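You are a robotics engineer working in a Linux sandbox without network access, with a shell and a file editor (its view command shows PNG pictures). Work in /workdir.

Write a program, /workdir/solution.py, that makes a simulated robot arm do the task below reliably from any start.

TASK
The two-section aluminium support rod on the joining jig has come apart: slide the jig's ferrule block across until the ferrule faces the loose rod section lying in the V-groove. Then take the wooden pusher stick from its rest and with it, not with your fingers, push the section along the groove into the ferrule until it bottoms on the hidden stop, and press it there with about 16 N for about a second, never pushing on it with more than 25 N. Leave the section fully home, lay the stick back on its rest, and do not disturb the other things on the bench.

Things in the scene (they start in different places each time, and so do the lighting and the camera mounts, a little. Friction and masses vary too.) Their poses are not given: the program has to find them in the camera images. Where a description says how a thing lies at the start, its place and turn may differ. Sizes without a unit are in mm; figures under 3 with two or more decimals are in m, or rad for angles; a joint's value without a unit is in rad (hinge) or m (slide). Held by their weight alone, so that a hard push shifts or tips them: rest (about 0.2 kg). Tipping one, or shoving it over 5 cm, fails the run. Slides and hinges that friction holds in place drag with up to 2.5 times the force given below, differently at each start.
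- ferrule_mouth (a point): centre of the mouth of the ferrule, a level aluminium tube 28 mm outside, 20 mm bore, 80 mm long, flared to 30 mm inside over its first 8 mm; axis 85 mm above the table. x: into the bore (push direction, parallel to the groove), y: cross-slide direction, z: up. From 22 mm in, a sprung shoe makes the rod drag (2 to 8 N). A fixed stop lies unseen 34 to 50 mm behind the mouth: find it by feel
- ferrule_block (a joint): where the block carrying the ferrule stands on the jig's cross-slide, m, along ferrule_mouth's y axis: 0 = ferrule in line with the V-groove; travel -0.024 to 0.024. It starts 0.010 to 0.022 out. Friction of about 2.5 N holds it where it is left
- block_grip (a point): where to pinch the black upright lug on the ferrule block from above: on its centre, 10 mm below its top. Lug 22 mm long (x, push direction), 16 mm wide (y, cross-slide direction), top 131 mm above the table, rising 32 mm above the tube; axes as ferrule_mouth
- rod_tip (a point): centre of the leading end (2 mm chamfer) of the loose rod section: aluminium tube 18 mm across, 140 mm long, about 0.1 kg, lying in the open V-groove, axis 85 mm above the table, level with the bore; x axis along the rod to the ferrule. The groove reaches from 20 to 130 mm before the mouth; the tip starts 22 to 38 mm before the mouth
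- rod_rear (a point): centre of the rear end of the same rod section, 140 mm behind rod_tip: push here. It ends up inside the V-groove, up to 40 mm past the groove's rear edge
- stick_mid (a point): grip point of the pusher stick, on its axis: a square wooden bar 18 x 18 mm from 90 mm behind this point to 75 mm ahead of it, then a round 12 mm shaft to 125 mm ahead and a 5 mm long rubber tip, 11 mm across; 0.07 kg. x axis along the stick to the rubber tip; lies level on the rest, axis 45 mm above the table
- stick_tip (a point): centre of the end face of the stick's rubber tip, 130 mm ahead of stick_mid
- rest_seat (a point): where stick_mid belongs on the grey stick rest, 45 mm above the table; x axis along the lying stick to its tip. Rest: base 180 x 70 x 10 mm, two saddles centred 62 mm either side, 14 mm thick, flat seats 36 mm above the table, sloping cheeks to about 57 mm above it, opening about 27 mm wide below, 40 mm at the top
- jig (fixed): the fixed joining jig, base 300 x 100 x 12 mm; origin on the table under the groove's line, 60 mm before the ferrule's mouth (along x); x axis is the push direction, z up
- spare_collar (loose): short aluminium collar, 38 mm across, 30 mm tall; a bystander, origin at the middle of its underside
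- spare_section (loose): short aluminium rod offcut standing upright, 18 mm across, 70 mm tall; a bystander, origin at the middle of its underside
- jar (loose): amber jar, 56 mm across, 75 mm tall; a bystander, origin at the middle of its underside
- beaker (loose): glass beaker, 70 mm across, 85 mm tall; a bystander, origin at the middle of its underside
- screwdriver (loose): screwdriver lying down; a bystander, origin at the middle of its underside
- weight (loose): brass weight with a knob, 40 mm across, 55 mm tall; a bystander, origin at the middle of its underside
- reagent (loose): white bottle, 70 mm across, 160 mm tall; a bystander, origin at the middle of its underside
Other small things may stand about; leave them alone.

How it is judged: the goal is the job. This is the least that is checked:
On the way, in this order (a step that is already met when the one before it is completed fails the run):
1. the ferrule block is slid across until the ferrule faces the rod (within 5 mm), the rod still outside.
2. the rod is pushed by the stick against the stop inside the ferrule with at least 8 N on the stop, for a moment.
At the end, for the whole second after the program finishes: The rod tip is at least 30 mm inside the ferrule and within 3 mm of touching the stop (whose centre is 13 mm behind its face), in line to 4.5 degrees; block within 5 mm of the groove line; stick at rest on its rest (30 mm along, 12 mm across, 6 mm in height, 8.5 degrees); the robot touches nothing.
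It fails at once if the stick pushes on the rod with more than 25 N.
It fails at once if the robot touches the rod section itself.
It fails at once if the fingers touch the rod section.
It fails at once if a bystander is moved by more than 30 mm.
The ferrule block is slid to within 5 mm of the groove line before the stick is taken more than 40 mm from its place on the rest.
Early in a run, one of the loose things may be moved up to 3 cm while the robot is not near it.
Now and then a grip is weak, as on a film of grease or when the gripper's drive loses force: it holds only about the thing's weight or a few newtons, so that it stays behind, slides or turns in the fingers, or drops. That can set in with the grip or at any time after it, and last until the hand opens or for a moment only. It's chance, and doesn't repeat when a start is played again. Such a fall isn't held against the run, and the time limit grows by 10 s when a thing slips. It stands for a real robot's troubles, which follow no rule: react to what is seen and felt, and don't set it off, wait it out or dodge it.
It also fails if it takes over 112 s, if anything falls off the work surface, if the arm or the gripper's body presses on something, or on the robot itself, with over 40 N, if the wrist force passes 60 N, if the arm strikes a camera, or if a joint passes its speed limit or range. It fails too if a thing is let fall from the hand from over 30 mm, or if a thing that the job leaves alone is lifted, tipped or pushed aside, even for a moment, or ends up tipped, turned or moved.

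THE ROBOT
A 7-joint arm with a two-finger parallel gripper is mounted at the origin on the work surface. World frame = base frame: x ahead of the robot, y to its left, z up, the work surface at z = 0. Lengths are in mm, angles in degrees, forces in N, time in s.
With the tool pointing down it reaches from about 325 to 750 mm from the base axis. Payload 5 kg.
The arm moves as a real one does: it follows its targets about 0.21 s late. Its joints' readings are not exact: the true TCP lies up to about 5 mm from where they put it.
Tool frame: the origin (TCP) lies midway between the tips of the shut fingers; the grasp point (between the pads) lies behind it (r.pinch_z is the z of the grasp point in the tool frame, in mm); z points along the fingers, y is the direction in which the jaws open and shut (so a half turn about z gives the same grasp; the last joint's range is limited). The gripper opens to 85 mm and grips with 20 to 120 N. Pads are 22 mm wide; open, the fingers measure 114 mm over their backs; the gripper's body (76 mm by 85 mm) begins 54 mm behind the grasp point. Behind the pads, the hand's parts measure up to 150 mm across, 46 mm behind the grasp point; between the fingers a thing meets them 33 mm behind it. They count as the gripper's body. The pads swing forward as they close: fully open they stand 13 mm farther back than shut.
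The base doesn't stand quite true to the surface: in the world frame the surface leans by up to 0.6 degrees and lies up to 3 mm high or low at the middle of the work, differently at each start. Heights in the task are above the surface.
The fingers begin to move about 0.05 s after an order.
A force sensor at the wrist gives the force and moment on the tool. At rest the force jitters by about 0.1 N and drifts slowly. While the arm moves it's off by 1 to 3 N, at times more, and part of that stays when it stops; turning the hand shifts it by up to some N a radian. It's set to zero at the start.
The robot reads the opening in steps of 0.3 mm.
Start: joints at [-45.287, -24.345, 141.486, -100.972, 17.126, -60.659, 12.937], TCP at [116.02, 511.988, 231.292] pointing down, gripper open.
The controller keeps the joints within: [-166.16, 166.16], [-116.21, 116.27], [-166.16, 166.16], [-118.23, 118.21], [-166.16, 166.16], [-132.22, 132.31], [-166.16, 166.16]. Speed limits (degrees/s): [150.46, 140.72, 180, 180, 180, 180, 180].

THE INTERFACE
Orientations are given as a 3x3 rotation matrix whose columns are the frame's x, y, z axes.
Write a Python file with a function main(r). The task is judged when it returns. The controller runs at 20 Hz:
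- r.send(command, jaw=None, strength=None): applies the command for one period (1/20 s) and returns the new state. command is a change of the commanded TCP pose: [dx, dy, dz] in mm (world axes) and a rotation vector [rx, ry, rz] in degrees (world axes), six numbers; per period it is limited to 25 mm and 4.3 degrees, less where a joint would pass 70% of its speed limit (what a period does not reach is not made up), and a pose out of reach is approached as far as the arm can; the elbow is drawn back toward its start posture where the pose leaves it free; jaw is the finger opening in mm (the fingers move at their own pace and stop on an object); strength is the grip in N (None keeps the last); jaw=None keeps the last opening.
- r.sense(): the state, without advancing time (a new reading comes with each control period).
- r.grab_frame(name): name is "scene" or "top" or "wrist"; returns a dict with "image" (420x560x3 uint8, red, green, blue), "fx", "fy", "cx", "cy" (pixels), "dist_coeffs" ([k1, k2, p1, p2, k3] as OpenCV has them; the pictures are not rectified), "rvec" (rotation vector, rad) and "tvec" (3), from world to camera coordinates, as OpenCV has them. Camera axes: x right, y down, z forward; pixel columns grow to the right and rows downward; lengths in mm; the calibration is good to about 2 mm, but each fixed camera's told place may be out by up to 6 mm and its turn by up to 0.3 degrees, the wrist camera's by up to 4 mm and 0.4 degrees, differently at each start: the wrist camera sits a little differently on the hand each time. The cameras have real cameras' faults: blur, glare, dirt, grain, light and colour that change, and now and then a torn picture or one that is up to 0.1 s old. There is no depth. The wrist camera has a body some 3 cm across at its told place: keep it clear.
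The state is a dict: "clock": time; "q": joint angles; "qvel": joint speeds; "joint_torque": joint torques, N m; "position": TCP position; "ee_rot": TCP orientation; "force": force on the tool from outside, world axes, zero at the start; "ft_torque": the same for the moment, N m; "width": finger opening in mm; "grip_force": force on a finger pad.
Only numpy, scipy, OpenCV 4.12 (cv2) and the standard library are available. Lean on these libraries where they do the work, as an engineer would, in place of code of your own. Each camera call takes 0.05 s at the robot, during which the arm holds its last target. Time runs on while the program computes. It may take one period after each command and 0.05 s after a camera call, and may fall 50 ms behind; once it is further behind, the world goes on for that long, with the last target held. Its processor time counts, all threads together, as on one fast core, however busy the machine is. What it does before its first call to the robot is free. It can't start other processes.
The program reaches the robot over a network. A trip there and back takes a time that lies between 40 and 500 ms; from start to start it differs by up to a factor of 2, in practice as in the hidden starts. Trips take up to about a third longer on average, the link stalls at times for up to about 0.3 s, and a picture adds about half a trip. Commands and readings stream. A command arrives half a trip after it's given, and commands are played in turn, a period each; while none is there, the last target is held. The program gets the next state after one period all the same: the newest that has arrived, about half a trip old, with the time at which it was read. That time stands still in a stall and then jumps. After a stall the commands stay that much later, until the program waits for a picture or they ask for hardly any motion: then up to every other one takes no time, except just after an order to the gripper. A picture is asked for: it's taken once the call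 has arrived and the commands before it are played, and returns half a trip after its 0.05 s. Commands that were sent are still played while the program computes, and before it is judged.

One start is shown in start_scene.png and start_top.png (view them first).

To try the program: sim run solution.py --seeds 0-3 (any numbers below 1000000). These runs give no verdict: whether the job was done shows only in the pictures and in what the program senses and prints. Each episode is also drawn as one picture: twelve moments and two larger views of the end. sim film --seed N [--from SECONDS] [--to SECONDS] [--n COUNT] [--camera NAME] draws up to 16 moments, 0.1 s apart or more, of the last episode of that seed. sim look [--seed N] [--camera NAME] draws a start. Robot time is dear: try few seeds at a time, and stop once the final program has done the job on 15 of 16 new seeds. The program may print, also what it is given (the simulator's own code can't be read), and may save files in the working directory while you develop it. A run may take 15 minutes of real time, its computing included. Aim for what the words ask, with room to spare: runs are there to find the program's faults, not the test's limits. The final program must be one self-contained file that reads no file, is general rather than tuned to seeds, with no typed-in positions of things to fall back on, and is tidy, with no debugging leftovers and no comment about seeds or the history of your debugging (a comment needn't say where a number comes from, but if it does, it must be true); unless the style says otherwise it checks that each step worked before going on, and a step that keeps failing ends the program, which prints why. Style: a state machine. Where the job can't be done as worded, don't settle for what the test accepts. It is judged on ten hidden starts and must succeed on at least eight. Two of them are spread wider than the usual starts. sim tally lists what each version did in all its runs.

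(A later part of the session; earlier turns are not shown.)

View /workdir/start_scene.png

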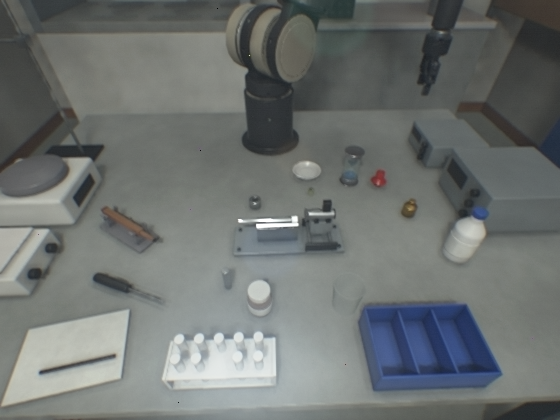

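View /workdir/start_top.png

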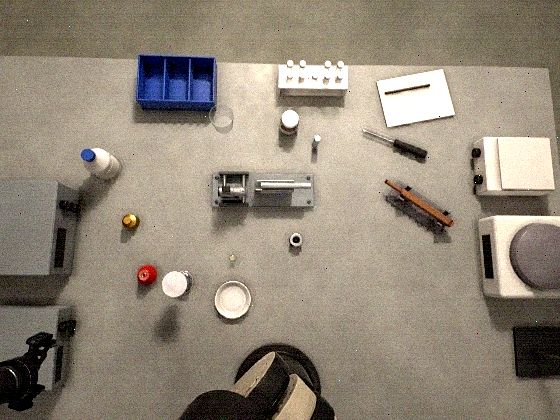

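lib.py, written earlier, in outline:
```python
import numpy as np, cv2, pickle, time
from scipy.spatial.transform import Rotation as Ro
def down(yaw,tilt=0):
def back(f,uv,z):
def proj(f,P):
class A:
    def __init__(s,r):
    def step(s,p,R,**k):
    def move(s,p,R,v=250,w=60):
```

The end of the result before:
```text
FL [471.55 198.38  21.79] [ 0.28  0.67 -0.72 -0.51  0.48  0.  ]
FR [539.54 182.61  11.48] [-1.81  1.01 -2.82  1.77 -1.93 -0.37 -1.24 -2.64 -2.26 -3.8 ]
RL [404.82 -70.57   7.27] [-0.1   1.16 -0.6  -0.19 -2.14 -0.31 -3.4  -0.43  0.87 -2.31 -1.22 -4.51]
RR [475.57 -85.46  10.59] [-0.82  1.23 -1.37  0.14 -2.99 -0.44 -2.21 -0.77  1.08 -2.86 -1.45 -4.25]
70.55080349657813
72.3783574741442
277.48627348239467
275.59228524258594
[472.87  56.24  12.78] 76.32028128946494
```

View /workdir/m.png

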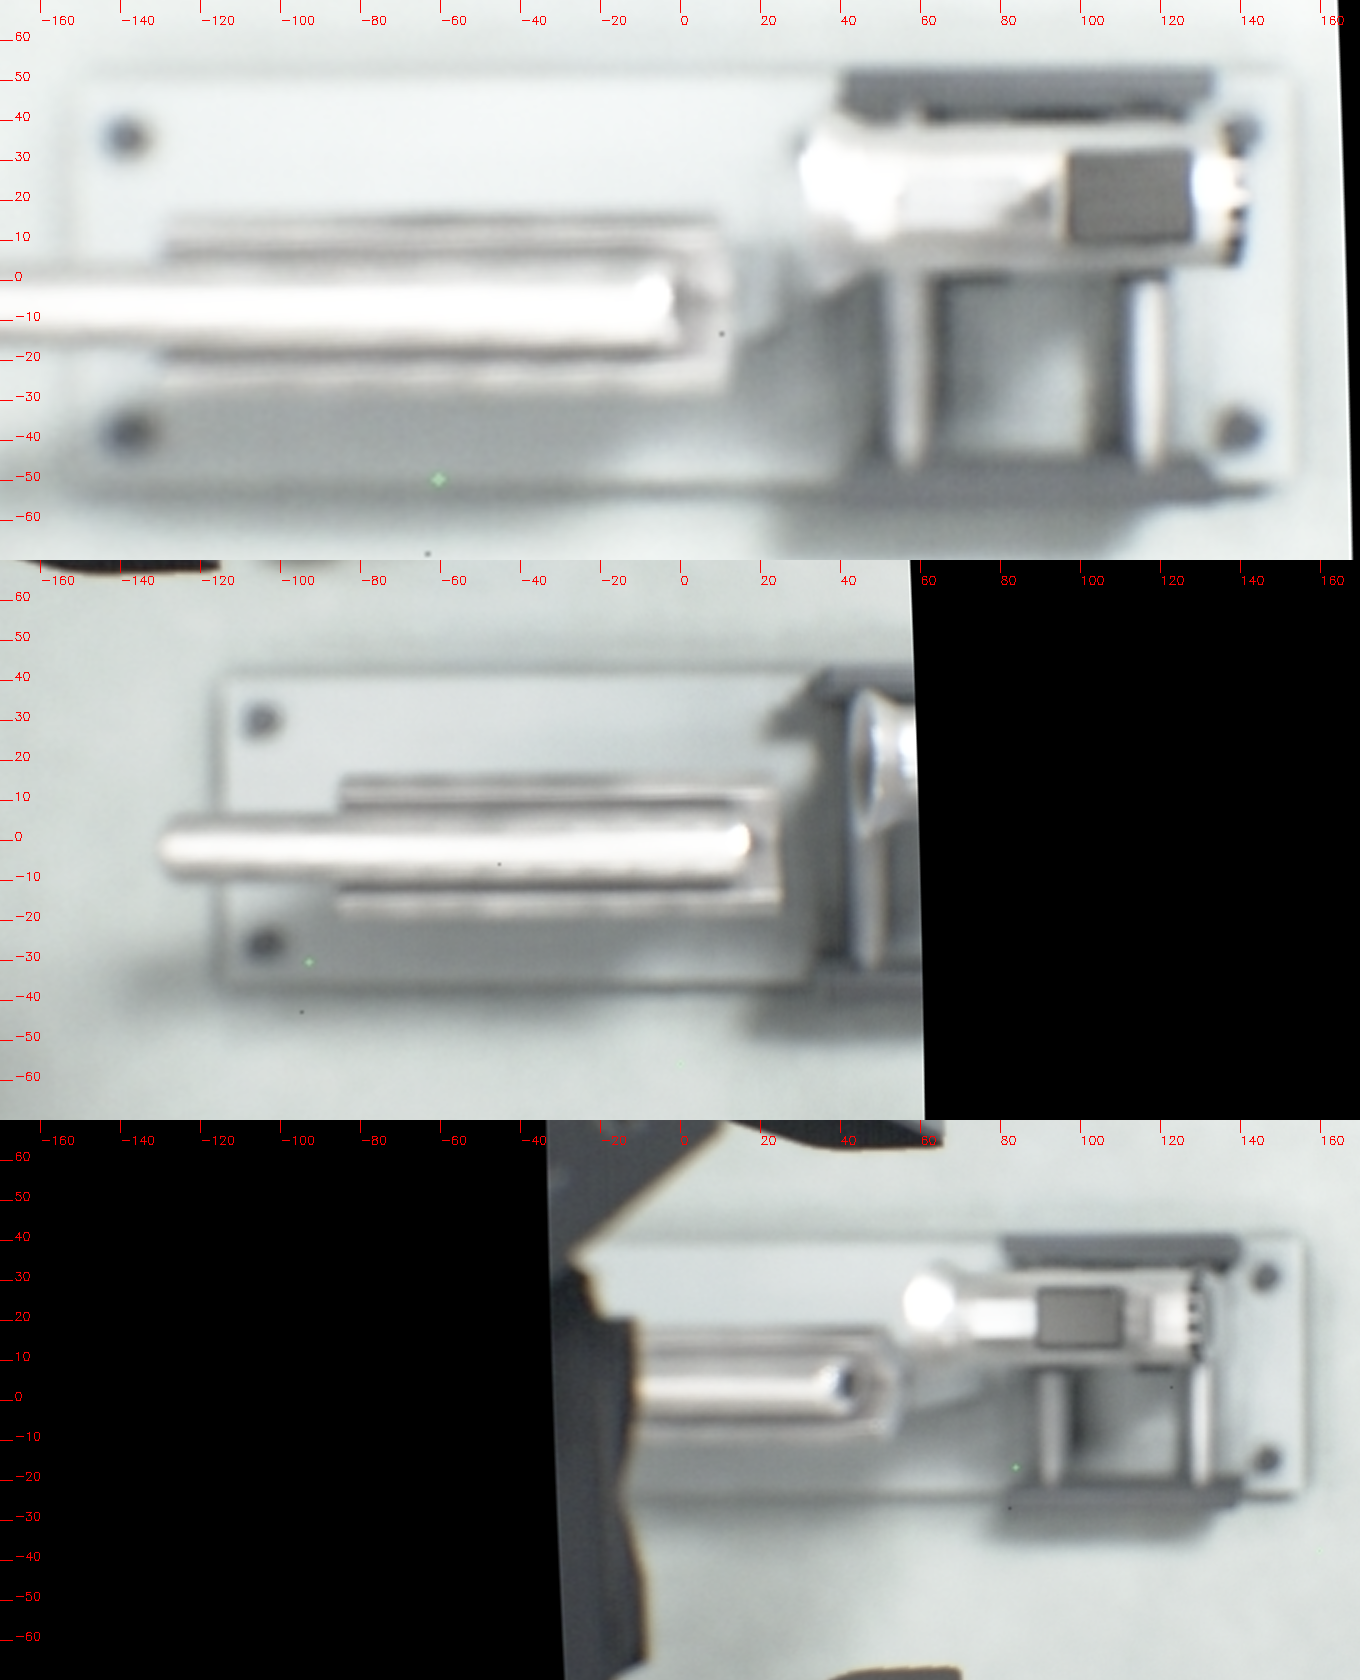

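```bash
cd /workdir; cat > ex3.py <<'E'
import pickle,glob
def main(r):
    out={n:r.grab_frame(n) for n in ['top','scene','wrist']}; out['s']=r.sense(); print(out['s']['clock'])
    pickle.dump(out,open('d/fix_%02d.pkl'%len(glob.glob('d/fix_*')),'wb'))
E
for s in $(seq 1 16); do sim run ex3.py --seeds $s | grep -v peaks | tr '\n' ' '; echo; done; python3 -c "
from lib import *
import glob
o=[pickle.load(open(f,'rb')) for f in sorted(glob.glob('d/fix_*'))]
ims=[f['top']['image'][40:360,40:520,::-1] for f in o]
cv2.imwrite('m.png',np.vstack([np.hstack(ims[i:i+4]) for i in range(0,16,4)]))
ims=[f['wrist']['image'][100:,40:520,::-1] for f in o]
cv2.imwrite('m2.png',np.vstack([np.hstack(ims[i:i+4]) for i in range(0,16,4)]))
for f in o:
  w=f['wrist'];s=f['s'];R=cv2.Rodrigues(w['rvec'])[0]; c=-R.T@w['tvec'];print(s['ee_rot'].T@(c-s['position']),Ro.from_matrix(s['ee_rot'].T@R.T).as_euler('xyz',degrees=True),w['fx'],w['cx'],w['dist_coeffs'],f['top']['fx'])
"
```

View /workdir/m.png

View /workdir/m2.png

```text
seed 1: ran (2.21 s)   printed:     0.825 1 run 
seed 2: ran (2.19 s)   printed:     0.8083 1 run 
seed 3: ran (2.57 s)   printed:     1.1417 1 run 
seed 4: ran (2.15 s)   printed:     0.775 1 run 
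seed 5: ran (2.29 s)   printed:     0.875 1 run 
seed 6: ran (2.76 s)   printed:     1.3 1 run 
seed 7: ran (2.61 s)   printed:     1.1833 1 run 
seed 8: ran (2.59 s)   printed:     1.1583 1 run 
seed 9: ran (2.36 s)   printed:     0.9583 1 run 
seed 10: ran (2.57 s)   printed:     1.1583 1 run 
seed 11: ran (2.6 s)   printed:     1.175 1 run 
seed 12: ran (2.31 s)   printed:     0.925 1 run 
seed 13: ran (2.63 s)   printed:     1.2 1 run 
seed 14: ran (2.31 s)   printed:     0.9167 1 run 
seed 15: ran (2.28 s)   printed:     0.8833 1 run 
seed 16: ran (2.81 s)   printed:     1.325 1 run 
[  69.29  -11.84 -142.05] [-15.85  -0.    90.01] 369.36666666666673 276.93333333333334 [0.04 0.   0.   0.   0.  ] 424.375
[  69.29  -11.86 -142.05] [-15.85  -0.    90.01] 369.36666666666673 276.93333333333334 [0.04 0.   0.   0.   0.  ] 424.375
[  69.29  -11.84 -142.05] [-15.85  -0.    90.01] 369.36666666666673 276.93333333333334 [0.04 0.   0.   0.   0.  ] 424.375
[  69.29  -11.86 -142.05] [-15.85  -0.    90.  ] 369.36666666666673 276.93333333333334 [0.04 0.   0.   0.   0.  ] 424.375
[  69.29  -11.84 -142.06] [-15.85  -0.    90.01] 369.36666666666673 276.93333333333334 [0.04 0.   0.   0.   0.  ] 424.375
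[  69.3   -11.85 -142.06] [-15.85  -0.    90.01] 369.36666666666673 276.93333333333334 [0.04 0.   0.   0.   0.  ] 424.375
[  69.29  -11.85 -142.05] [-15.85  -0.    90.01] 369.36666666666673 276.93333333333334 [0.04 0.   0.   0.   0.  ] 424.375
[  69.29  -11.85 -142.06] [-15.85  -0.    90.01] 369.36666666666673 276.93333333333334 [0.04 0.   0.   0.   0.  ] 424.375
[  69.29  -11.86 -142.05] [-15.85  -0.    90.  ] 369.36666666666673 276.93333333333334 [0.04 0.   0.   0.   0.  ] 424.375
[  69.29  -11.85 -142.05] [-15.85  -0.    90.01] 369.36666666666673 276.93333333333334 [0.04 0.   0.   0.   0.  ] 424.375
[  69.3   -11.84 -142.06] [-15.85  -0.    90.01] 369.36666666666673 276.93333333333334 [0.04 0.   0.   0.   0.  ] 424.375
[  69.29  -11.83 -142.05] [-15.85  -0.    90.01] 369.36666666666673 276.93333333333334 [0.04 0.   0.   0.   0.  ] 424.375
[  69.29  -11.85 -142.05] [-15.85  -0.    90.01] 369.36666666666673 276.93333333333334 [0.04 0.   0.   0.   0.  ] 424.375
[  69.29  -11.83 -142.05] [-15.85  -0.    90.01] 369.36666666666673 276.93333333333334 [0.04 0.   0.   0.   0.  ] 424.375
[  69.29  -11.84 -142.06] [-15.85  -0.    90.01] 369.36666666666673 276.93333333333334 [0.04 0.   0.   0.   0.  ] 424.375
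[  69.29  -11.83 -142.05] [-15.85  -0.    90.01] 369.36666666666673 276.93333333333334 [0.04 0.   0.   0.   0.  ] 424.375
```

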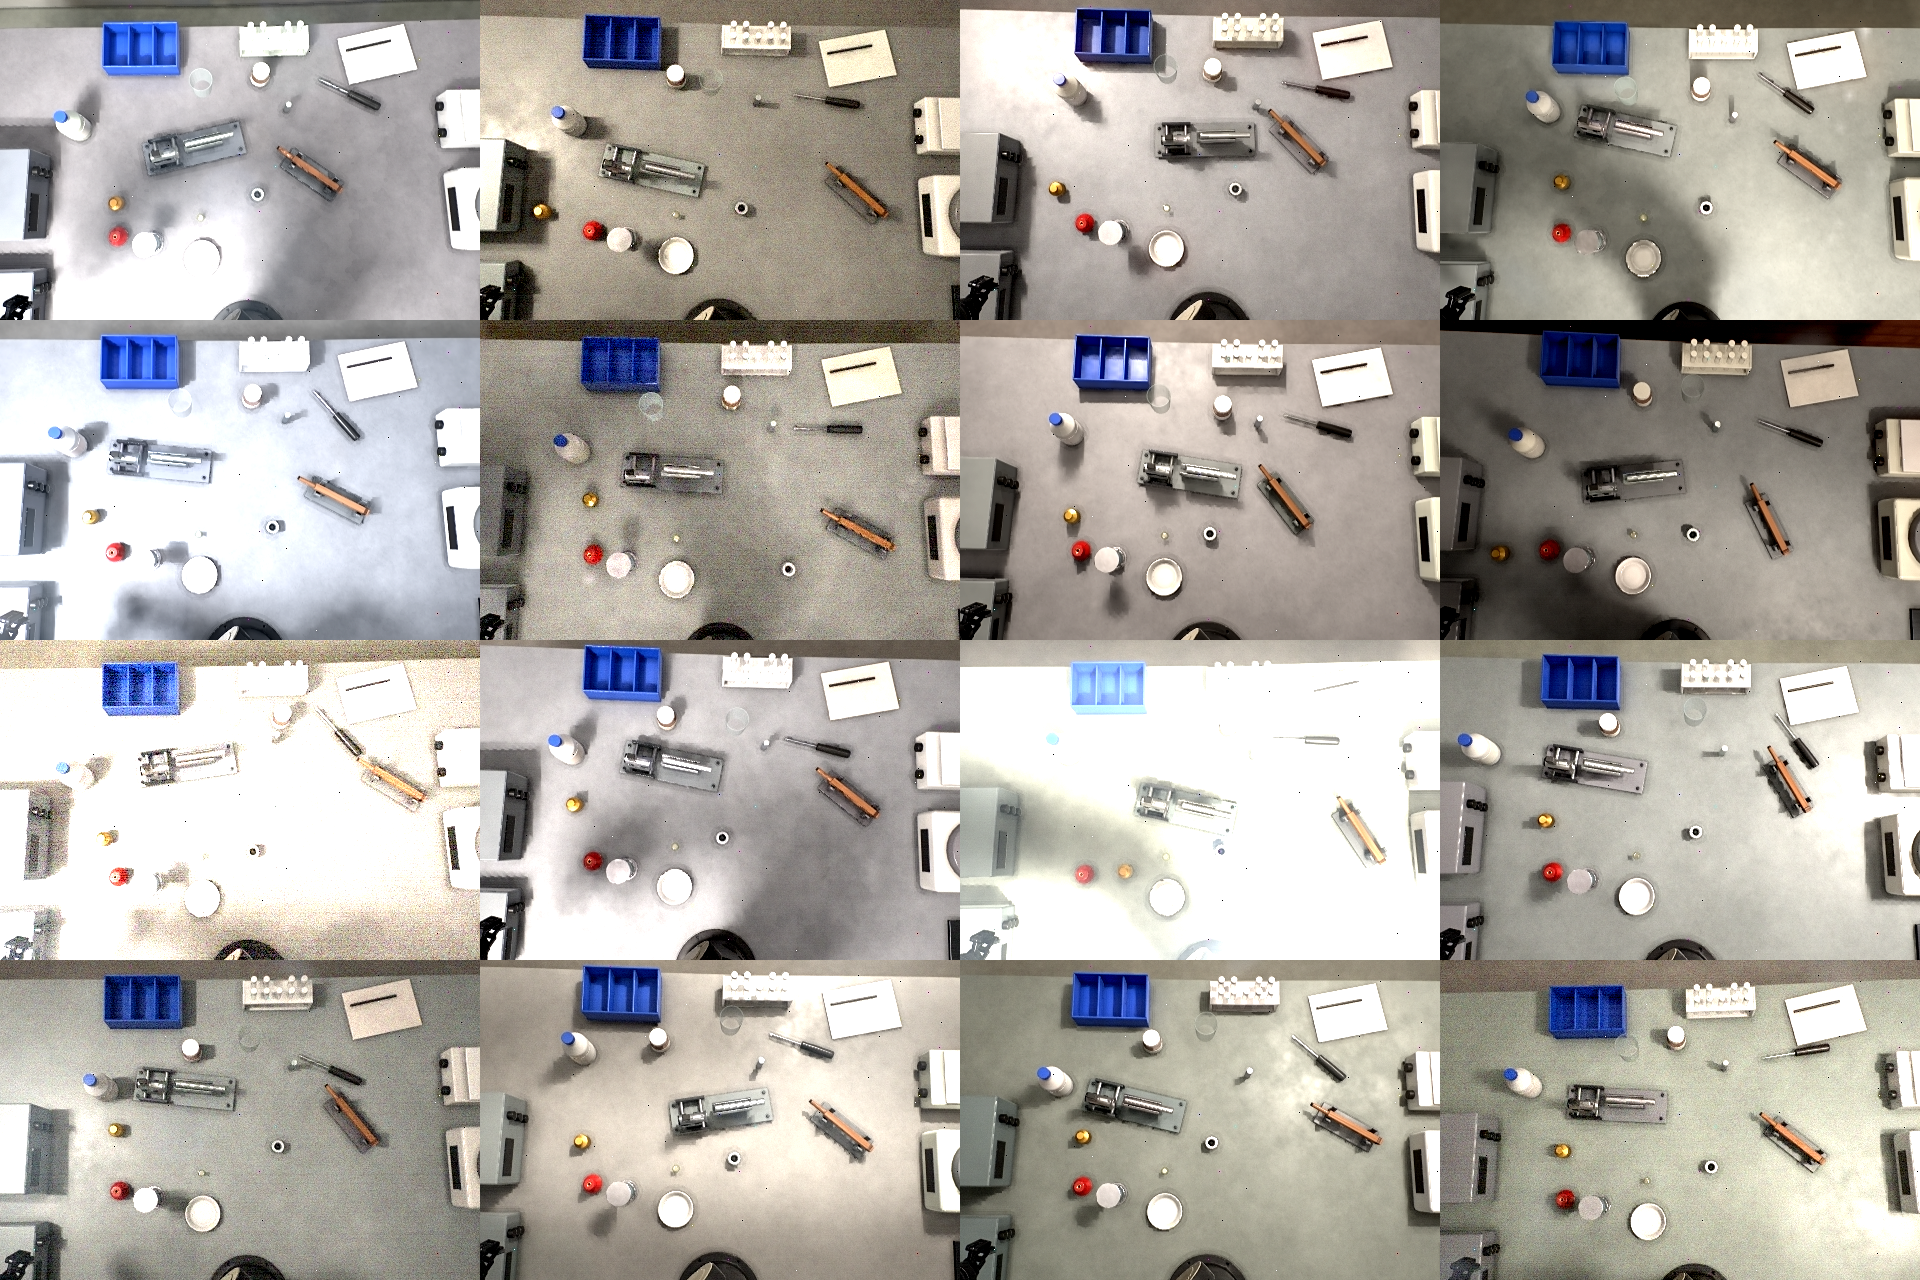

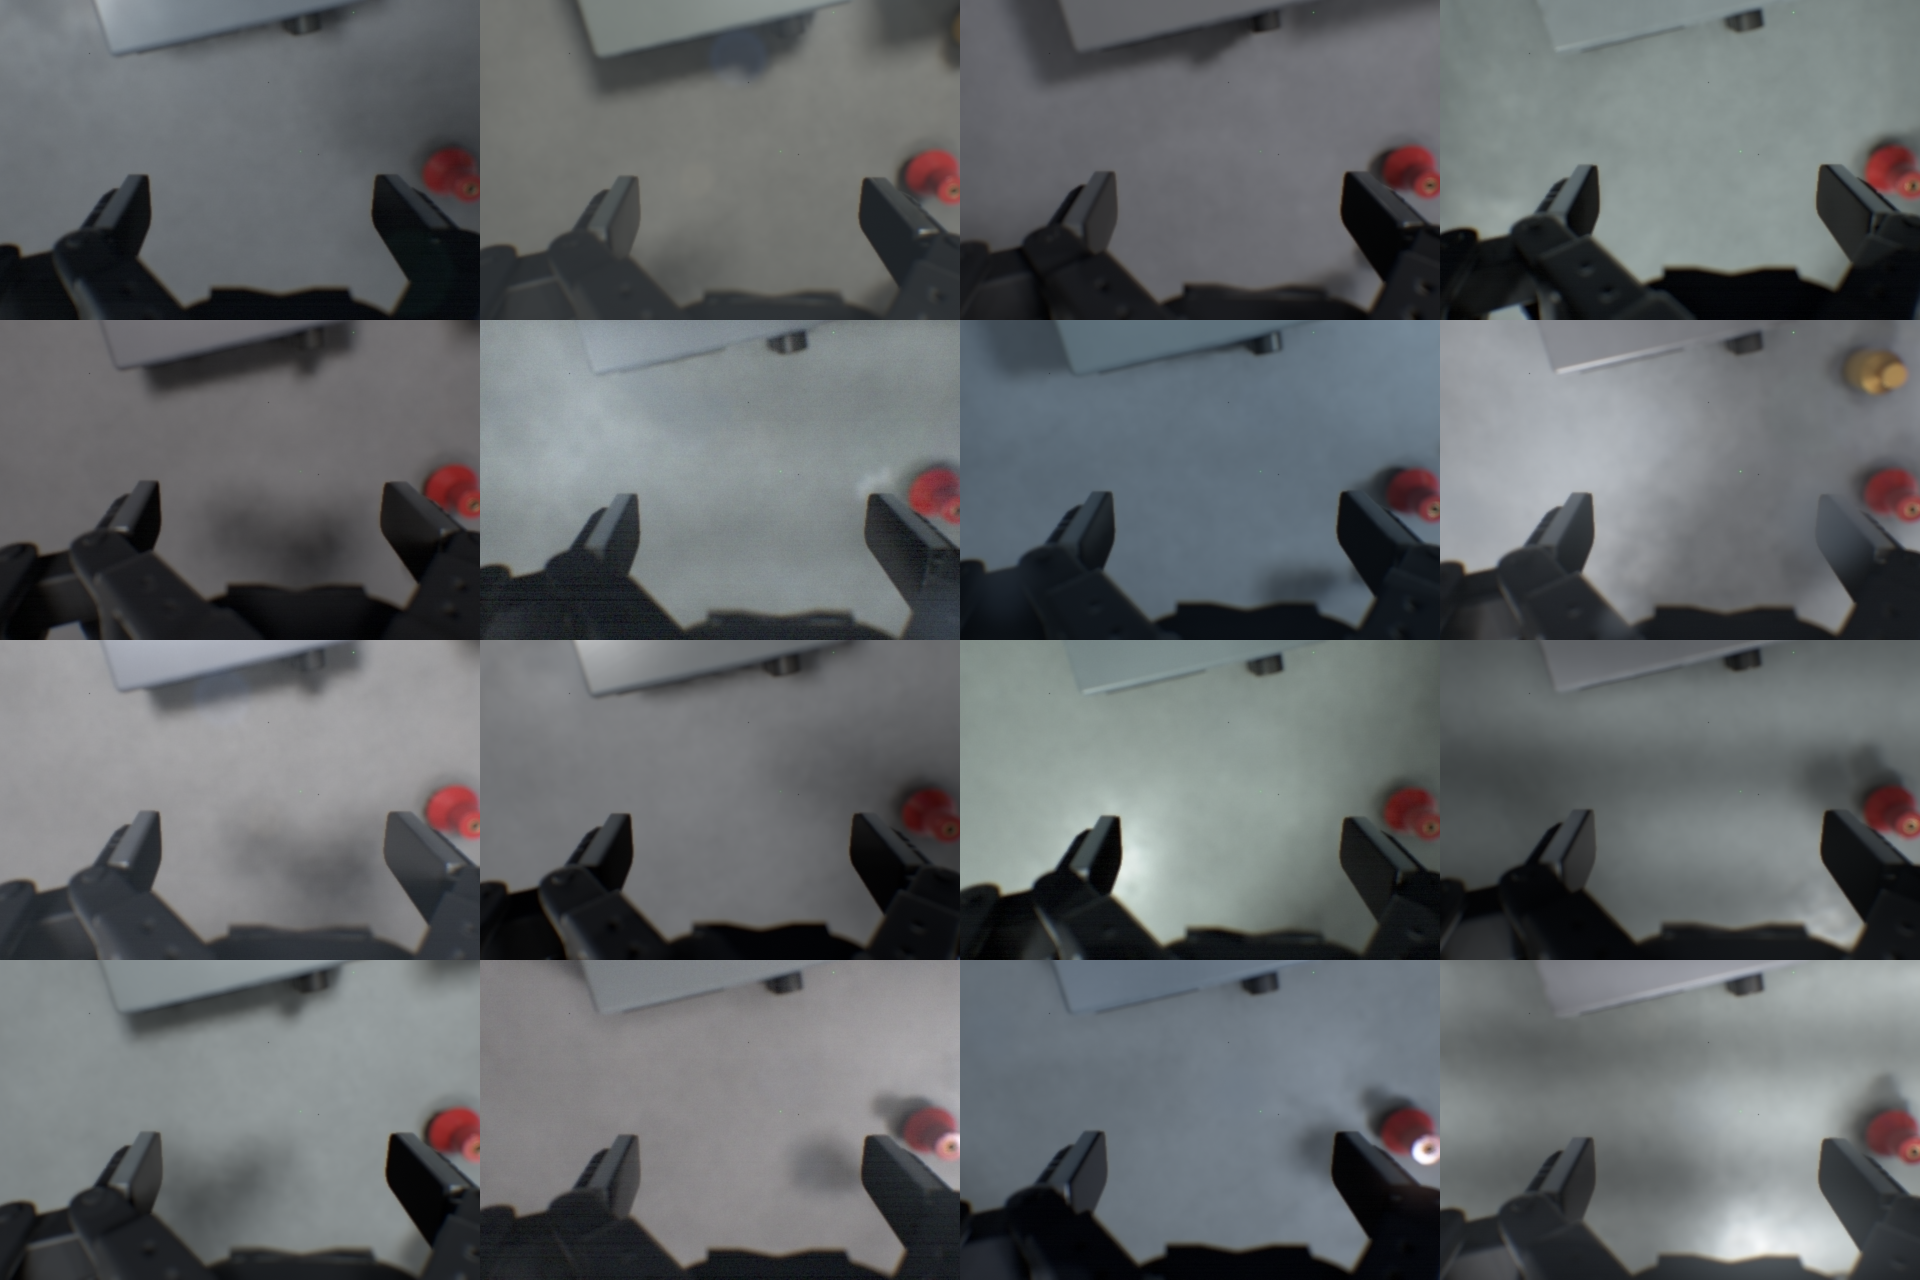

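```bash
cd /workdir; cat > tri2.py <<'E'
from lib import *
from scipy.optimize import least_squares
# hand picked points in the clean film frames; free cameras, scale from the base outline
f=369.367*600/560
V={'A':{'FR':(371,39),'RL':(276,340),'RR':(350.5,340),'bFL':(263,20),'bFR':(388,20),'bRL':(263,350),'bRR':(362,351),'l1':(285,52),'l2':(313,52),'l3':(285,94),'l4':(313,94),'pLf':(259,45),'pLr':(260,160),'pRf':(395,48),'pRr':(385,163),'gLf':(298,193),'gRf':(349,194),'gLr':(296,333),'gRr':(344,335),'rr':(317,383)},
'B':{'FL':(278,144),'FR':(374,146),'bFL':(260,126),'bFR':(391,128),'l1':(282,217),'l2':(312,217),'l3':(282,258),'l4':(312,258),'pLf':(256,157),'pLr':(257,273),'pRf':(399,162),'pRr':(389,277),'gLf':(298,322),'gRf':(352,324)},
'C':{'RL':(273,284),'RR':(360,285),'bRL':(257,297),'bRR':(374,299),'pLr':(250,47),'pRr':(404,50),'gLf':(299,72),'gRf':(363,73),'gLr':(296,255),'gRr':(352,257),'rr':(321,317)},
'D':{'FR':(145,146),'RR':(463,153),'RL':(453,233),'bFR':(131,130),'bRR':(480,138),'bRL':(467,248),'l1':(126,269),'l2':(125,244),'l3':(160,270),'l4':(160,245),'pRf':(145,133),'pRr':(256,135),'pLr':(257,252),'gRf':(273,184),'gRr':(428,187),'gLr':(425,233),'rr':(487,212)},
'E':{'FR':(158,161),'RR':(459,130),'RL':(466,210),'bRR':(472,115),'bRL':(482,224),'l1':(140,233),'l2':(138,211),'l3':(174,231),'l4':(172,209),'pRf':(156,140),'pRr':(257,130),'pLr':(267,246),'pLf':(163,256),'gRf':(278,159),'gRr':(428,145),'gLr':(432,192),'gLf':(283,208),'rr':(488,161)}}
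names=sorted({k for v in V.values() for k in v})
fix={'bFL':(105,50,12),'bFR':(105,-50,12),'bRL':(-195,50,12),'bRR':(-195,-50,12)}
free=[n for n in names if n not in fix]
o,_=pickle.load(open('d/ex2.pkl','rb'))
h=np.radians(76.3);Rj=Ro.from_euler('z',h).as_matrix();tj=np.array([472.9,56.2,-2])+Rj@[45,0,0]
cams=[]
for i in (2,3,4,6,7):
    F=o[i][1];R=cv2.Rodrigues(F['rvec'])[0];cams.append(np.r_[Ro.from_matrix(R@Rj).as_rotvec(),-(R@Rj).T@(R@tj+F['tvec'])])
cams=np.array(cams)
def res(x):
    C=x[:30].reshape(5,6);P=dict(fix);P.update(zip(free,x[30:].reshape(-1,3)));r=[]
    for c,c0,v in zip(C,cams,V.values()):
        Q=Ro.from_rotvec(c[:3]).apply(np.array([P[k] for k in v])-c[3:]);r.append((Q[:,:2]/Q[:,2:]*f+(299.5,224.5)-np.array(list(v.values()))).ravel());r.append((c-c0)*[100,100,100,.3,.3,.3])
    return np.concatenate(r)
s=least_squares(res,np.r_[cams.ravel(),np.tile([0,0,50.],len(free))],loss='soft_l1');print(np.std(s.fun))
for n,p in zip(free,s.x[30:].reshape(-1,3)):print(n,p)
print(s.x[:30].reshape(5,6)-cams)
E
python3 tri2.py
```

```text
0.8468675407142582
FL [104.18  26.71 189.41]
FR [ 92.34 -36.16  19.27]
RL [-181.92   35.96   14.13]
RR [-181.09  -37.04   14.07]
gLf [-20.82  18.32  80.76]
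gLr [-132.58   17.23   80.56]
gRf [-20.51 -17.92  82.7 ]
gRr [-130.25  -18.31   86.34]
l1 [ 65.66  27.32 135.56]
l2 [ 65.91  12.68 133.7 ]
l3 [ 44.7   27.24 135.64]
l4 [ 44.71  12.36 133.79]
pLf [84.93 48.98 49.66]
pLr [-2.56 49.68 40.6 ]
pRf [ 82.9  -49.63  43.57]
pRr [ -2.56 -49.61  43.65]
rr [-173.57   -0.79   85.76]
[[ 0.01  0.   -0.   -0.96  0.71 -5.11]
 [ 0.    0.01 -0.   -3.2  -1.22 -4.45]
 [ 0.    0.01 -0.   -1.71  0.75 -2.79]
 [ 0.01  0.   -0.01  0.47 -0.81 -2.96]
 [-0.    0.    0.    1.68 -5.07 -2.04]]
```

```bash
cd /workdir; cat > vis.py <<'E'
import cv2
import numpy as np
from scipy import ndimage
from scipy.optimize import differential_evolution, least_squares
from scipy.spatial.transform import Rotation

cv2.setNumThreads(1)
REACH = (325.0, 750.0)
SCREWS = np.array([(x, y, 14.5) for x in (-183.0, 93.0) for y in (-36.0, 36.0)])


def turn(yaw, pitch=0.0, roll=0.0):
    return Rotation.from_euler("ZYX", [yaw, pitch, roll], degrees=True).as_matrix()


class View:
    def __init__(self, frame, shift=(0, 0, 0)):
        self.K = np.array([[frame["fx"], 0, frame["cx"]], [0, frame["fy"], frame["cy"]], [0, 0, 1]])
        self.R = cv2.Rodrigues(np.asarray(frame["rvec"], float))[0]
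        self.eye = -self.R.T @ np.ravel(frame["tvec"]) + shift
        self.image = cv2.undistort(cv2.medianBlur(frame["image"], 3) if 0 else frame["image"], self.K, np.asarray(frame["dist_coeffs"], float))
        grey = cv2.GaussianBlur(self.image.mean(axis=2, dtype=np.float32), (0, 0), 0.8)
        detail = grey - cv2.GaussianBlur(grey, (0, 0), 12)
        self.grey = grey
        self.relief = detail / np.sqrt(cv2.GaussianBlur(detail ** 2, (0, 0), 25) + 36)

    def project(self, points):
        p = (points - self.eye) @ (self.K @ self.R).T
        return p[..., :2] / p[..., 2:]

    def sample(self, image, points):
        uv = self.project(points).astype(np.float32)
        return cv2.remap(image, uv, None, cv2.INTER_LINEAR, borderValue=np.nan)


def line(a, b, n, step, signed, weight=1.0):
    p = np.linspace(a, b, n)
    return [(*(q + step), *(q - step), signed, weight) for q in p]


def jig_probes():
    rows = []
    for s in SCREWS:
        for a in np.radians(np.arange(0, 360, 60)):
            rows.append((*(s + (9 * np.cos(a), 9 * np.sin(a), 0)), *s, 1, 1.0))
    for side in (1, -1):
        out = np.array([0, 3.0 * side, 0])
        rows += line((-185, 50 * side, 12), (-15, 50 * side, 12), 6, out, 0, .5)
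        rows += line((-125, 18 * side, 83), (-25, 18 * side, 83), 5, out, 0, .5)
        rows += line((-125, 6 * side, 88), (-45, 6 * side, 88), 5, -2 * out, 1, .5)
        rows += line((8, 51 * side, 44), (74, 51 * side, 44), 5, 1.5 * out, 1)
    for x in (-195, 105):
        rows += line((x, -40, 12), (x, 40, 12), 4, np.array([3.0, 0, 0]), 0, .5)
    return np.array(rows)
JIG = jig_probes()

def grid(step, x0, x1, y0, y1):
    return np.stack(np.meshgrid(np.arange(x0, x1, step), np.arange(y0, y1, step), indexing="ij"), -1)

def search_jig(view, step=4.0, pad=40):
    g = grid(step, 300 - pad * step, 750 + pad * step, -500 - pad * step, 500 + pad * step)
    P = JIG[:, :6].reshape(-1, 3) + (45, 0, 0)
    layer = {z: np.nan_to_num(np.tanh(view.sample(view.relief, np.dstack([g, np.full(g.shape[:2], z)])))) for z in set(P[:, 2])}
    h, w = g.shape[0] - 2 * pad, g.shape[1] - 2 * pad
    yaws = np.arange(-180, 180, 3.0)
    score = np.zeros((len(yaws), h, w), np.float32)
    for total, yaw in zip(score, yaws):
        ij = np.rint(P @ turn(yaw).T / step).astype(int) + pad
        cut = [layer[z][i:i + h, j:j + w] for (i, j, _), z in zip(ij, P[:, 2])]
        for a, b, signed, weight in zip(cut[::2], cut[1::2], JIG[:, 6], JIG[:, 7]):
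            total += np.float32(weight) * (a - b if signed else abs(a - b))
    best = score.max(0)
    peaks = np.argwhere(best == ndimage.maximum_filter(best, 7))
    peaks = peaks[np.argsort(-best[tuple(peaks.T)])[:6]]
    out=[]
    for i,j in peaks:
        yaw=yaws[score[:,i,j].argmax()]
        out.append((*(g[i+pad,j+pad]+turn(yaw)[:2,0]*45),yaw,best[i,j]/JIG[:,7].sum()))
    return np.array(out)
E
cat > t1.py <<'E'
from vis import *
import pickle,glob,time
np.set_printoptions(precision=2,suppress=True,linewidth=200)
for f in sorted(glob.glob('d/fix_*')):
    o=pickle.load(open(f,'rb'))
    for c in ('top','scene'):
        t=time.time(); r=search_jig(View(o[c])); print(f,c,round(time.time()-t,2),*r[:3])
E
python3 t1.py
```

```text
d/fix_00.pkl top 0.44 [542.64 200.02 102.     0.53] [555.3  180.75  96.     0.42] [602.56  66.11 138.     0.4 ]
d/fix_00.pkl scene 0.44 [544.35 191.47 105.     0.43] [ 733.   -132.      0.      0.42] [550.64 176.02 102.     0.4 ]
d/fix_01.pkl top 0.38 [493.36 252.02  78.     0.92] [485.36 224.02  78.     0.53] [ 389.7    42.89 -114.      0.51]
d/fix_01.pkl scene 0.45 [ 466.64  163.98 -102.      0.48] [ 774.97 -138.5   -30.      0.4 ] [ 477.7   150.89 -114.      0.37]
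d/fix_02.pkl top 0.49 [553.64  64.94  93.     0.57] [549.64  44.94  93.     0.5 ] [528.43  48.1   63.     0.37]
d/fix_02.pkl scene 0.48 [556.    69.    90.     0.42] [ 599.9   -84.43 -153.      0.39] [590.36 -31.06  87.     0.39]
d/fix_03.pkl top 0.4 [613.36 236.02  78.     0.61] [528.1   60.43  27.     0.45] [ 425.03   23.68 -141.      0.44]
d/fix_03.pkl scene 0.44 [609.36 240.02  78.     0.58] [774.97 -36.32 -39.     0.38] [ 379.68 -149.03  129.      0.37]
d/fix_04.pkl top 0.46 [568.7  292.75  84.     0.71] [ 554.64  243.98 -102.      0.4 ] [ 544.35  140.53 -105.      0.4 ]
d/fix_04.pkl scene 0.41 [ 687.9  -272.43 -153.      0.46] [562.36 288.94  87.     0.45] [ 587.    268.   -180.      0.41]
d/fix_05.pkl top 0.42 [538.36 192.94  87.     0.53] [ 445.   -168.      0.      0.44] [ 343.49 -129.74 -123.      0.43]
d/fix_05.pkl scene 0.46 [542.36 192.94  87.     0.47] [667.98   9.36 168.     0.43] [ 730.36 -336.94  -87.      0.39]
d/fix_06.pkl top 0.45 [532.7  108.75  84.     0.64] [523.65  99.47  75.     0.42] [430.97  15.68 -39.     0.42]
d/fix_06.pkl scene 0.44 [532.7  112.75  84.     0.45] [724.94 -97.64   3.     0.38] [ 729.64 -415.06   93.      0.38]
d/fix_07.pkl top 0.43 [496.96 180.45  99.     0.38] [339.25 108.7  174.     0.37] [712.75  96.7    6.     0.37]
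d/fix_07.pkl scene 0.4 [ 736.1  -127.57   27.      0.39] [583.98 221.36 168.     0.38] [ 719.57 -184.1  -117.      0.37]
d/fix_08.pkl top 0.49 [628.96 216.45  99.     0.78] [630.64 176.02 102.     0.44] [673.91 125.2  -72.     0.43]
d/fix_08.pkl scene 0.47 [752.02 225.36  12.     0.43] [616.96 220.45  99.     0.43] [ 756.43 -128.1   -63.      0.4 ]
d/fix_09.pkl top 0.39 [595.04 192.45  81.     0.44] [663.98  17.36 168.     0.37] [788.94 213.64  -3.     0.37]
d/fix_09.pkl scene 0.46 [589.36 188.02  78.     0.43] [711.3  255.25 -96.     0.41] [612.    91.   -90.     0.38]
d/fix_10.pkl top 0.46 [489.36 116.02  78.     0.58] [ 469.5  -457.03  120.      0.42] [493.91  90.8   72.     0.4 ]
d/fix_10.pkl scene 0.43 [ 454.64  -68.02 -102.      0.38] [431.68 -89.03 129.     0.38] [ 791.47 -260.35   15.      0.36]
d/fix_11.pkl top 0.41 [607.04 304.45  81.     0.56] [788.75 255.3   -6.     0.44] [576.96  95.55 -99.     0.41]
d/fix_11.pkl scene 0.39 [ 687.9  -308.43 -153.      0.56] [ 766.3  -138.89   66.      0.4 ] [ 706.56 -282.11 -138.      0.39]
d/fix_12.pkl top 0.47 [608.7  228.75  84.     0.77] [595.65 223.47  75.     0.44] [ 679.    -68.   -180.      0.43]
d/fix_12.pkl scene 0.45 [595.3  135.25 -96.     0.46] [620.7  208.75  84.     0.41] [ 699.49 -289.74 -123.      0.41]
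d/fix_13.pkl top 0.46 [508.96  56.45  99.     0.57] [376.94 121.64  -3.     0.44] [505.36 -28.02 -78.     0.43]
d/fix_13.pkl scene 0.42 [765.   -84.     0.     0.43] [508.96  52.45  99.     0.42] [738.5  285.03 -60.     0.37]
d/fix_14.pkl top 0.42 [549.36 276.02  78.     0.56] [ 504.35   96.53 -105.      0.44] [541.36 244.02  78.     0.42]
d/fix_14.pkl scene 0.45 [553.36 268.02  78.     0.38] [781.   256.     0.     0.37] [652.02 190.64 -12.     0.37]
d/fix_15.pkl top 0.39 [574.36 240.94  87.     0.59] [574.36 256.94  87.     0.59] [547.3  155.25 -96.     0.4 ]
d/fix_15.pkl scene 0.42 [582.36 264.94  87.     0.4 ] [331.25 212.7  174.     0.38] [697.03  90.5  150.     0.35]
```

```bash
cd /workdir; cat > t2.py <<'E'
from vis import *
import pickle,glob,time
np.set_printoptions(precision=2,suppress=True,linewidth=200)
ims=[];M=[];poses=[]
for f in sorted(glob.glob('d/fix_*')):
    o=pickle.load(open(f,'rb')); v=View(o['top']); r=search_jig(v)[0]
    if '15' in f: r[1]=250
    P=JIG[:,:6].reshape(-1,3); rel=np.tanh(v.relief)
    def cost(x):
        R=Rotation.from_euler('z',x[2][:,None],degrees=True).as_matrix()
        s=v.sample(rel,P@R.transpose(0,2,1)+np.c_[x[0],x[1],0*x[0]][:,None]); d=s[:,::2]-s[:,1::2]
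        return -np.where(JIG[:,6],d,abs(d))@JIG[:,7]/JIG[:,7].sum()
    s=differential_evolution(cost,[(r[0]-15,r[0]+15),(r[1]-25,r[1]+25),(r[2]-5,r[2]+5)],vectorized=True,updating='deferred',polish=False,popsize=40,maxiter=40,tol=1e-3); print(f,s.x,s.fun); poses.append(s.x)
    g=grid(1,-230,140,-80,80); row=[];m=[]
    for c in ('top','scene'):
        vv=View(o[c]); W=np.dstack([g,np.full(g.shape[:2],30)])@turn(s.x[2]).T+(*s.x[:2],0)
        row.append(vv.sample(vv.image,W).transpose(1,0,2)[::-1,:,::-1]); m.append(np.tanh(vv.sample(vv.relief,W)).T[::-1])
    ims.append(np.hstack(row));M.append(np.hstack(m))
pickle.dump(poses,open('d/poses.pkl','wb'))
M=np.array(M);mm=cv2.resize(np.clip(128+127*M.mean(0),0,255).astype('u1'),None,fx=2,fy=2)
cv2.imwrite('m.png',np.vstack([np.hstack(ims[i:i+2]) for i in range(0,16,2)]+[np.dstack([mm]*3)]))
E
python3 t2.py
```

View /workdir/m.png

```text
d/fix_00.pkl [541.73 201.52 102.28] -0.5908448471239319
d/fix_01.pkl [492.02 251.23  78.81] -1.1009592378029116
d/fix_02.pkl [552.14  63.4   92.98] -0.6199275601517271
d/fix_03.pkl [613.28 236.98  78.09] -0.6453753106158089
d/fix_04.pkl [567.3  290.44  84.06] -0.787913944710184
d/fix_05.pkl [536.68 191.1   86.72] -0.6050812286083345
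d/fix_06.pkl [534.19 107.11  82.75] -0.7181881126706247
d/fix_07.pkl [496.63 180.89  99.09] -0.41114650087224114
d/fix_08.pkl [629.27 217.62  98.22] -0.8742306378704531
d/fix_09.pkl [597.43 195.4   80.02] -0.549278147380661
d/fix_10.pkl [489.51 117.16  77.4 ] -0.6134976801221017
d/fix_11.pkl [607.97 305.15  81.8 ] -0.6629015345264364
d/fix_12.pkl [608.42 228.23  84.09] -0.8134434836123277
d/fix_13.pkl [508.    54.14 100.29] -0.6235762797296047
d/fix_14.pkl [549.59 275.01  77.61] -0.6018977268702455
d/fix_15.pkl [573.05 242.75  87.83] -0.6456921426234422
```

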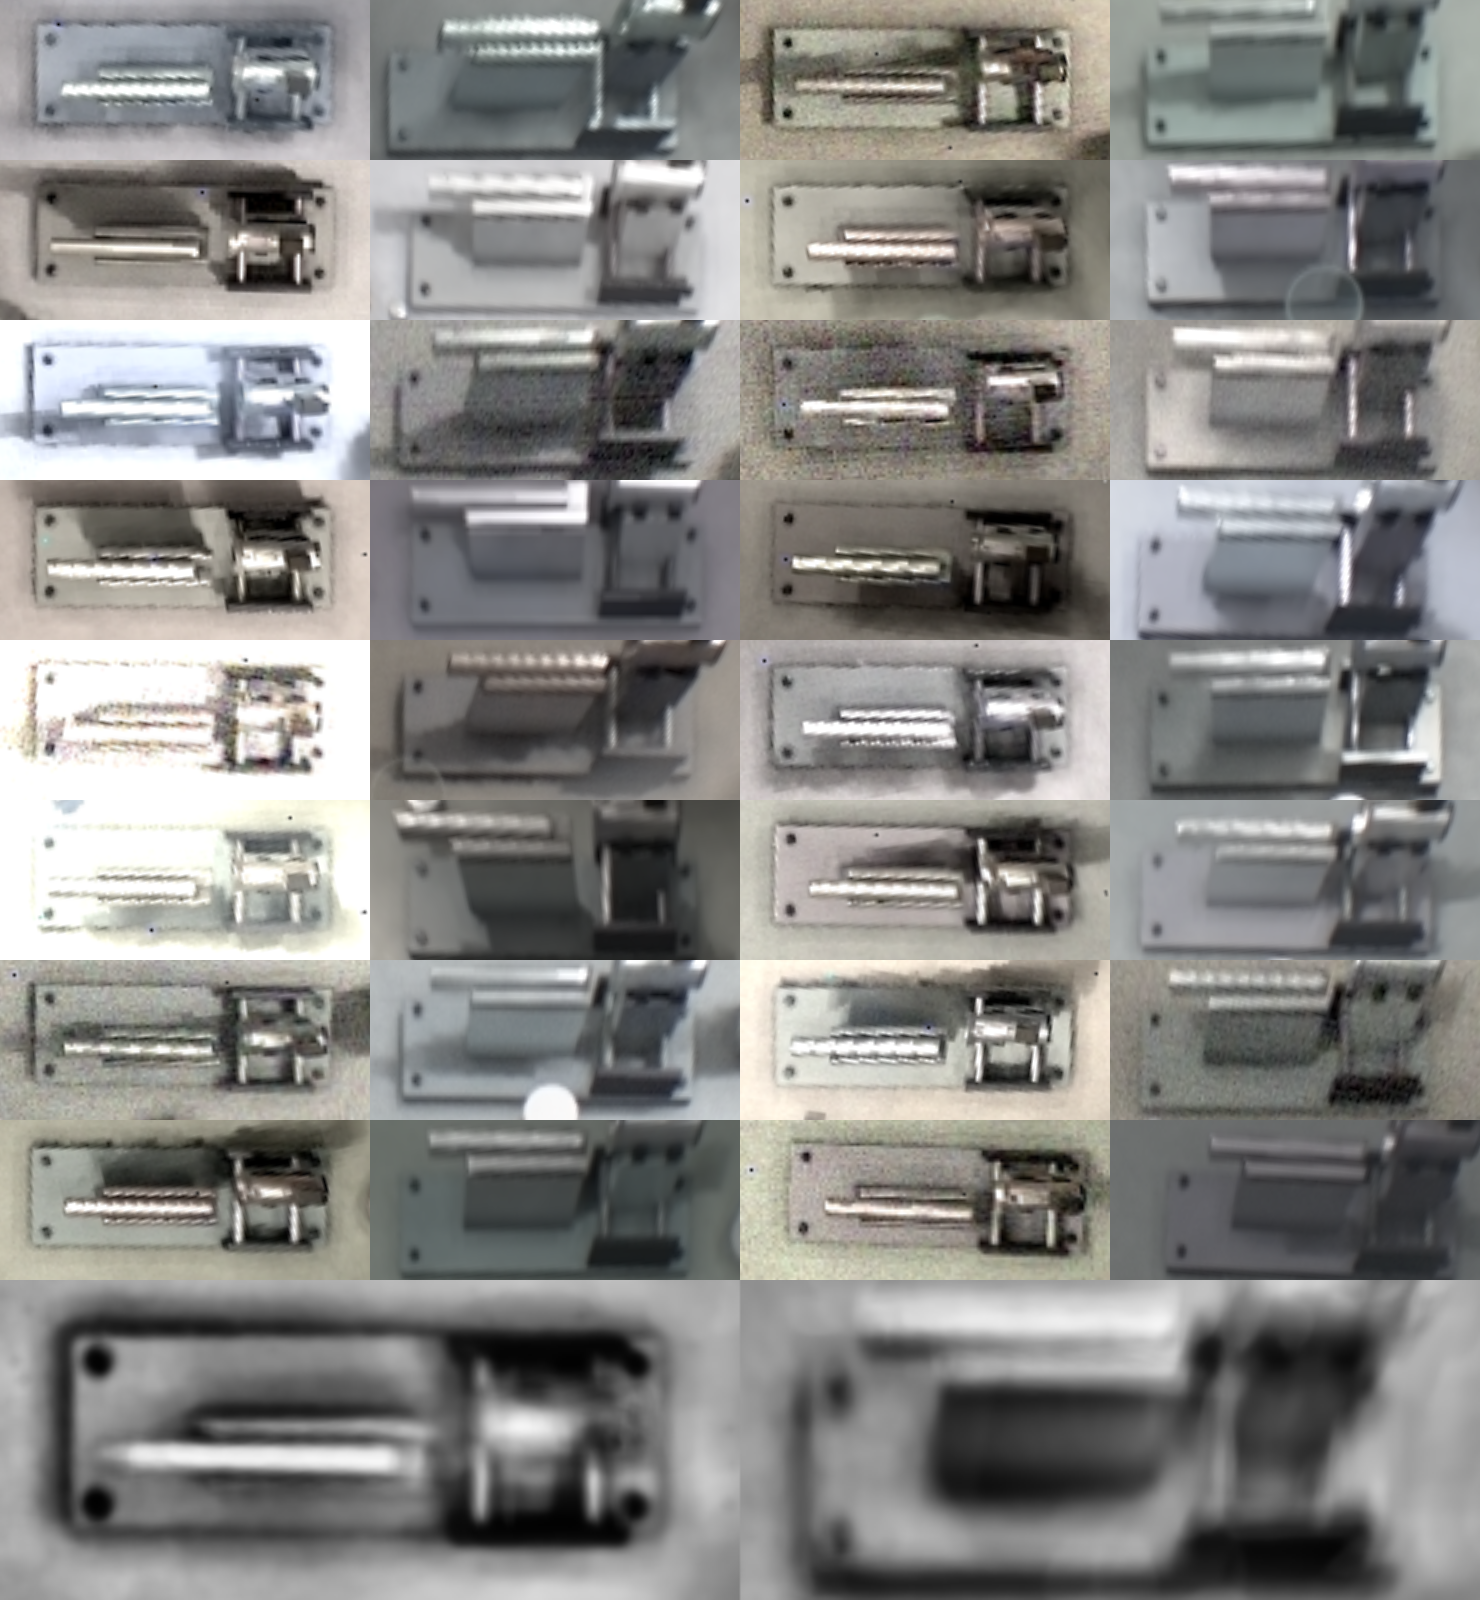

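```bash
cd /workdir; python3 - <<'E'
s=open('vis.py').read()
a=s.index('def line(');
s=s[:a]+'''
def probes(start, end, count, to_light):
    """Pairs of points (lighter, darker): the darker ones lie in a row, the lighter ones beside them."""
    dark = np.linspace(start, end, count)
    return np.stack([dark + to_light, dark], axis=1)

def screw_probes():
    ring = [(9 * np.cos(a), 9 * np.sin(a), 0) for a in np.radians(range(0, 360, 60))]
    return np.concatenate([probes(s, s, 1, step) for s in SCREWS for step in ring])

def jig_probes():
    rows = [screw_probes()]
    for side in (1, -1):
        rows.append(probes((-150, 12 * side, 85), (-45, 12 * side, 85), 4, (0, -12 * side, 0)))
        rows.append(probes((-150, 26 * side, 85), (-45, 26 * side, 85), 4, (0, -26 * side, 0)))
        rows.append(probes((8, 47 * side, 40), (74, 47 * side, 40), 5, (0, 12 * side, 0)))
        rows.append(probes((8, 47 * side, 40), (74, 47 * side, 40), 3, (-100, -10*side, 0)))
        for x in (13, 69):
            rows.append(probes((x + 10 * side, -32, 40), (x + 10 * side, 32, 40), 2, (-10 * side, 0, 0)))
    rows.append(probes((-198, -40, 14.5), (-198, 40, 14.5), 3, (7, 0, 0)))
    return np.concatenate(rows)
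JIG = jig_probes()

def grid(step, x0, x1, y0, y1):
    return np.stack(np.meshgrid(np.arange(x0, x1, step), np.arange(y0, y1, step), indexing="ij"), -1)

def search_jig(views, step=4.0, pad=56):
    g = grid(step, 300 - pad * step, 750 + pad * step, -500 - pad * step, 500 + pad * step)
    P = JIG.reshape(-1, 3)
    h, w = g.shape[0] - 2 * pad, g.shape[1] - 2 * pad
    yaws = np.arange(-180, 180, 2.5)
    score = np.zeros((len(yaws), h, w), np.float32)
    for view in views:
      layer = {z: np.nan_to_num(np.tanh(view.sample(view.relief, np.dstack([g, np.full(g.shape[:2], z)])))) for z in set(P[:, 2])}
      for total, yaw in zip(score, yaws):
        ij = np.rint(P @ turn(yaw).T / step).astype(int) + pad
        cut = [layer[z][i:i + h, j:j + w] for (i, j, _), z in zip(ij, P[:, 2])]
        total += cv2.dilate(sum(cut[::2])-sum(cut[1::2]),np.ones((3,3)))
    best = score.max(0)
    peaks = np.argwhere(best == ndimage.maximum_filter(best, 15))
    peaks = peaks[np.argsort(-best[tuple(peaks.T)])[:16]]
    out=[]
    for i,j in peaks:
        yaw=yaws[score[:,i,j].argmax()]
        if any(np.hypot(*(g[i+pad,j+pad]-o[:2]))<25 for o in out): continue
        out.append((*(g[i+pad,j+pad]),yaw,best[i,j]/len(JIG)/len(views)))
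    return np.array(out)
'''
open('vis.py','w').write(s)
E
cat > t1.py <<'E'
from vis import *
import pickle,glob,time
np.set_printoptions(precision=2,suppress=True,linewidth=200)
for f,p in zip(sorted(glob.glob('d/fix_*')),pickle.load(open('d/poses.pkl','rb'))):
    o=pickle.load(open(f,'rb'))
    for c in (['top'],['scene'],['top','scene']):
        t=time.time(); r=search_jig([View(o[k]) for k in c]); print(round(time.time()-t,2),r[0,:3]-p,r[:3,3],end=' | ')
    print()
E
python3 t1.py
```

```text
0.43 [ 2.27 -1.52  0.22] [0.69 0.51] | 0.37 [ 22.27 -21.52   0.22] [0.46 0.45] | 0.76 [-1.73 -5.52  0.22] [0.49 0.37 0.36] | 
0.41 [3.98 0.77 1.19] [1.12 0.52] | 0.41 [-4.02  4.77  1.19] [0.57 0.47] | 0.72 [-4.02  4.77  1.19] [0.84 0.39 0.37] | 
0.38 [ 3.86 -7.4  -0.48] [0.79 0.43] | 0.41 [ 19.86 -11.4    2.02] [0.49 0.49 0.47] | 0.83 [-0.14  0.6  -0.48] [0.62 0.37 0.33] | 
0.42 [ 2.72 -0.98 -0.59] [0.68 0.45] | 0.41 [-5.28 -4.98 -5.59] [0.47 0.38] | 0.76 [-5.28 -0.98 -0.59] [0.56 0.37 0.34] | 
0.41 [-3.3  -2.44  0.94] [0.89 0.6 ] | 0.38 [ 168.7  -610.44 -221.56] [0.44 0.43] | 0.78 [-3.3  -2.44 -1.56] [0.6  0.38 0.34] | 
0.41 [-0.68 -7.1  -1.72] [0.68 0.43] | 0.43 [ 3.32  4.9  -1.72] [0.46 0.44] | 0.75 [ 3.32 -3.1  -1.72] [0.57 0.4  0.35] | 
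0.41 [ 1.81  4.89 -0.25] [0.73 0.47] | 0.43 [-2.19  0.89 -0.25] [0.55 0.45] | 0.81 [ 1.81  0.89 -0.25] [0.64 0.34 0.34] | 
0.43 [ 7.37  3.11 -1.59] [0.6  0.38] | 0.38 [ 123.37  295.11 -144.09] [0.43 0.37] | 0.75 [11.37 -8.89 -4.09] [0.45 0.32 0.31] | 
0.41 [ 2.73 -1.62 -0.72] [0.96 0.49] | 0.39 [-9.27 -5.62 -0.72] [0.44 0.42 0.42] | 0.82 [-5.27 -5.62 -0.72] [0.7  0.38 0.36] | 
0.41 [-5.43 -3.4  -0.02] [0.68 0.41] | 0.41 [-9.43 -3.4   2.48] [0.48 0.41] | 0.71 [-5.43 -3.4   2.48] [0.53 0.35 0.33] | 
0.37 [-1.51 -5.16  0.1 ] [0.62 0.48] | 0.4 [ -69.51  -89.16 -197.4 ] [0.4  0.39] | 0.79 [10.49 -5.16 -2.4 ] [0.49 0.35 0.32] | 
0.39 [-7.97  2.85  0.7 ] [0.86 0.48] | 0.42 [ 0.03 -1.15 -1.8 ] [0.47 0.46] | 0.64 [ 0.03  2.85 -1.8 ] [0.61 0.38 0.37] | 
0.38 [ 3.58 -4.23 -1.59] [0.99 0.52] | 0.42 [ 135.58 -384.23  -34.09] [0.46 0.42] | 0.77 [-4.42 -4.23 -1.59] [0.71 0.37 0.35] | 
0.35 [ 4.    1.86 -0.29] [0.74 0.43] | 0.4 [ 4.    5.86 -0.29] [0.46 0.44] | 0.78 [ 4.    1.86 -0.29] [0.6  0.33 0.31] | 
0.43 [ 2.41 -3.01 -0.11] [0.67 0.5 ] | 0.43 [10.41  4.99 -2.61] [0.4  0.38] | 0.83 [ 2.41 -7.01 -0.11] [0.53 0.34 0.34] | 
0.36 [ 2.95  9.25 -0.33] [0.83 0.51] | 0.39 [ 130.95  -74.75 -187.83] [0.42 0.4 ] | 0.7 [ 6.95 17.25 -2.83] [0.59 0.34 0.34] |
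```

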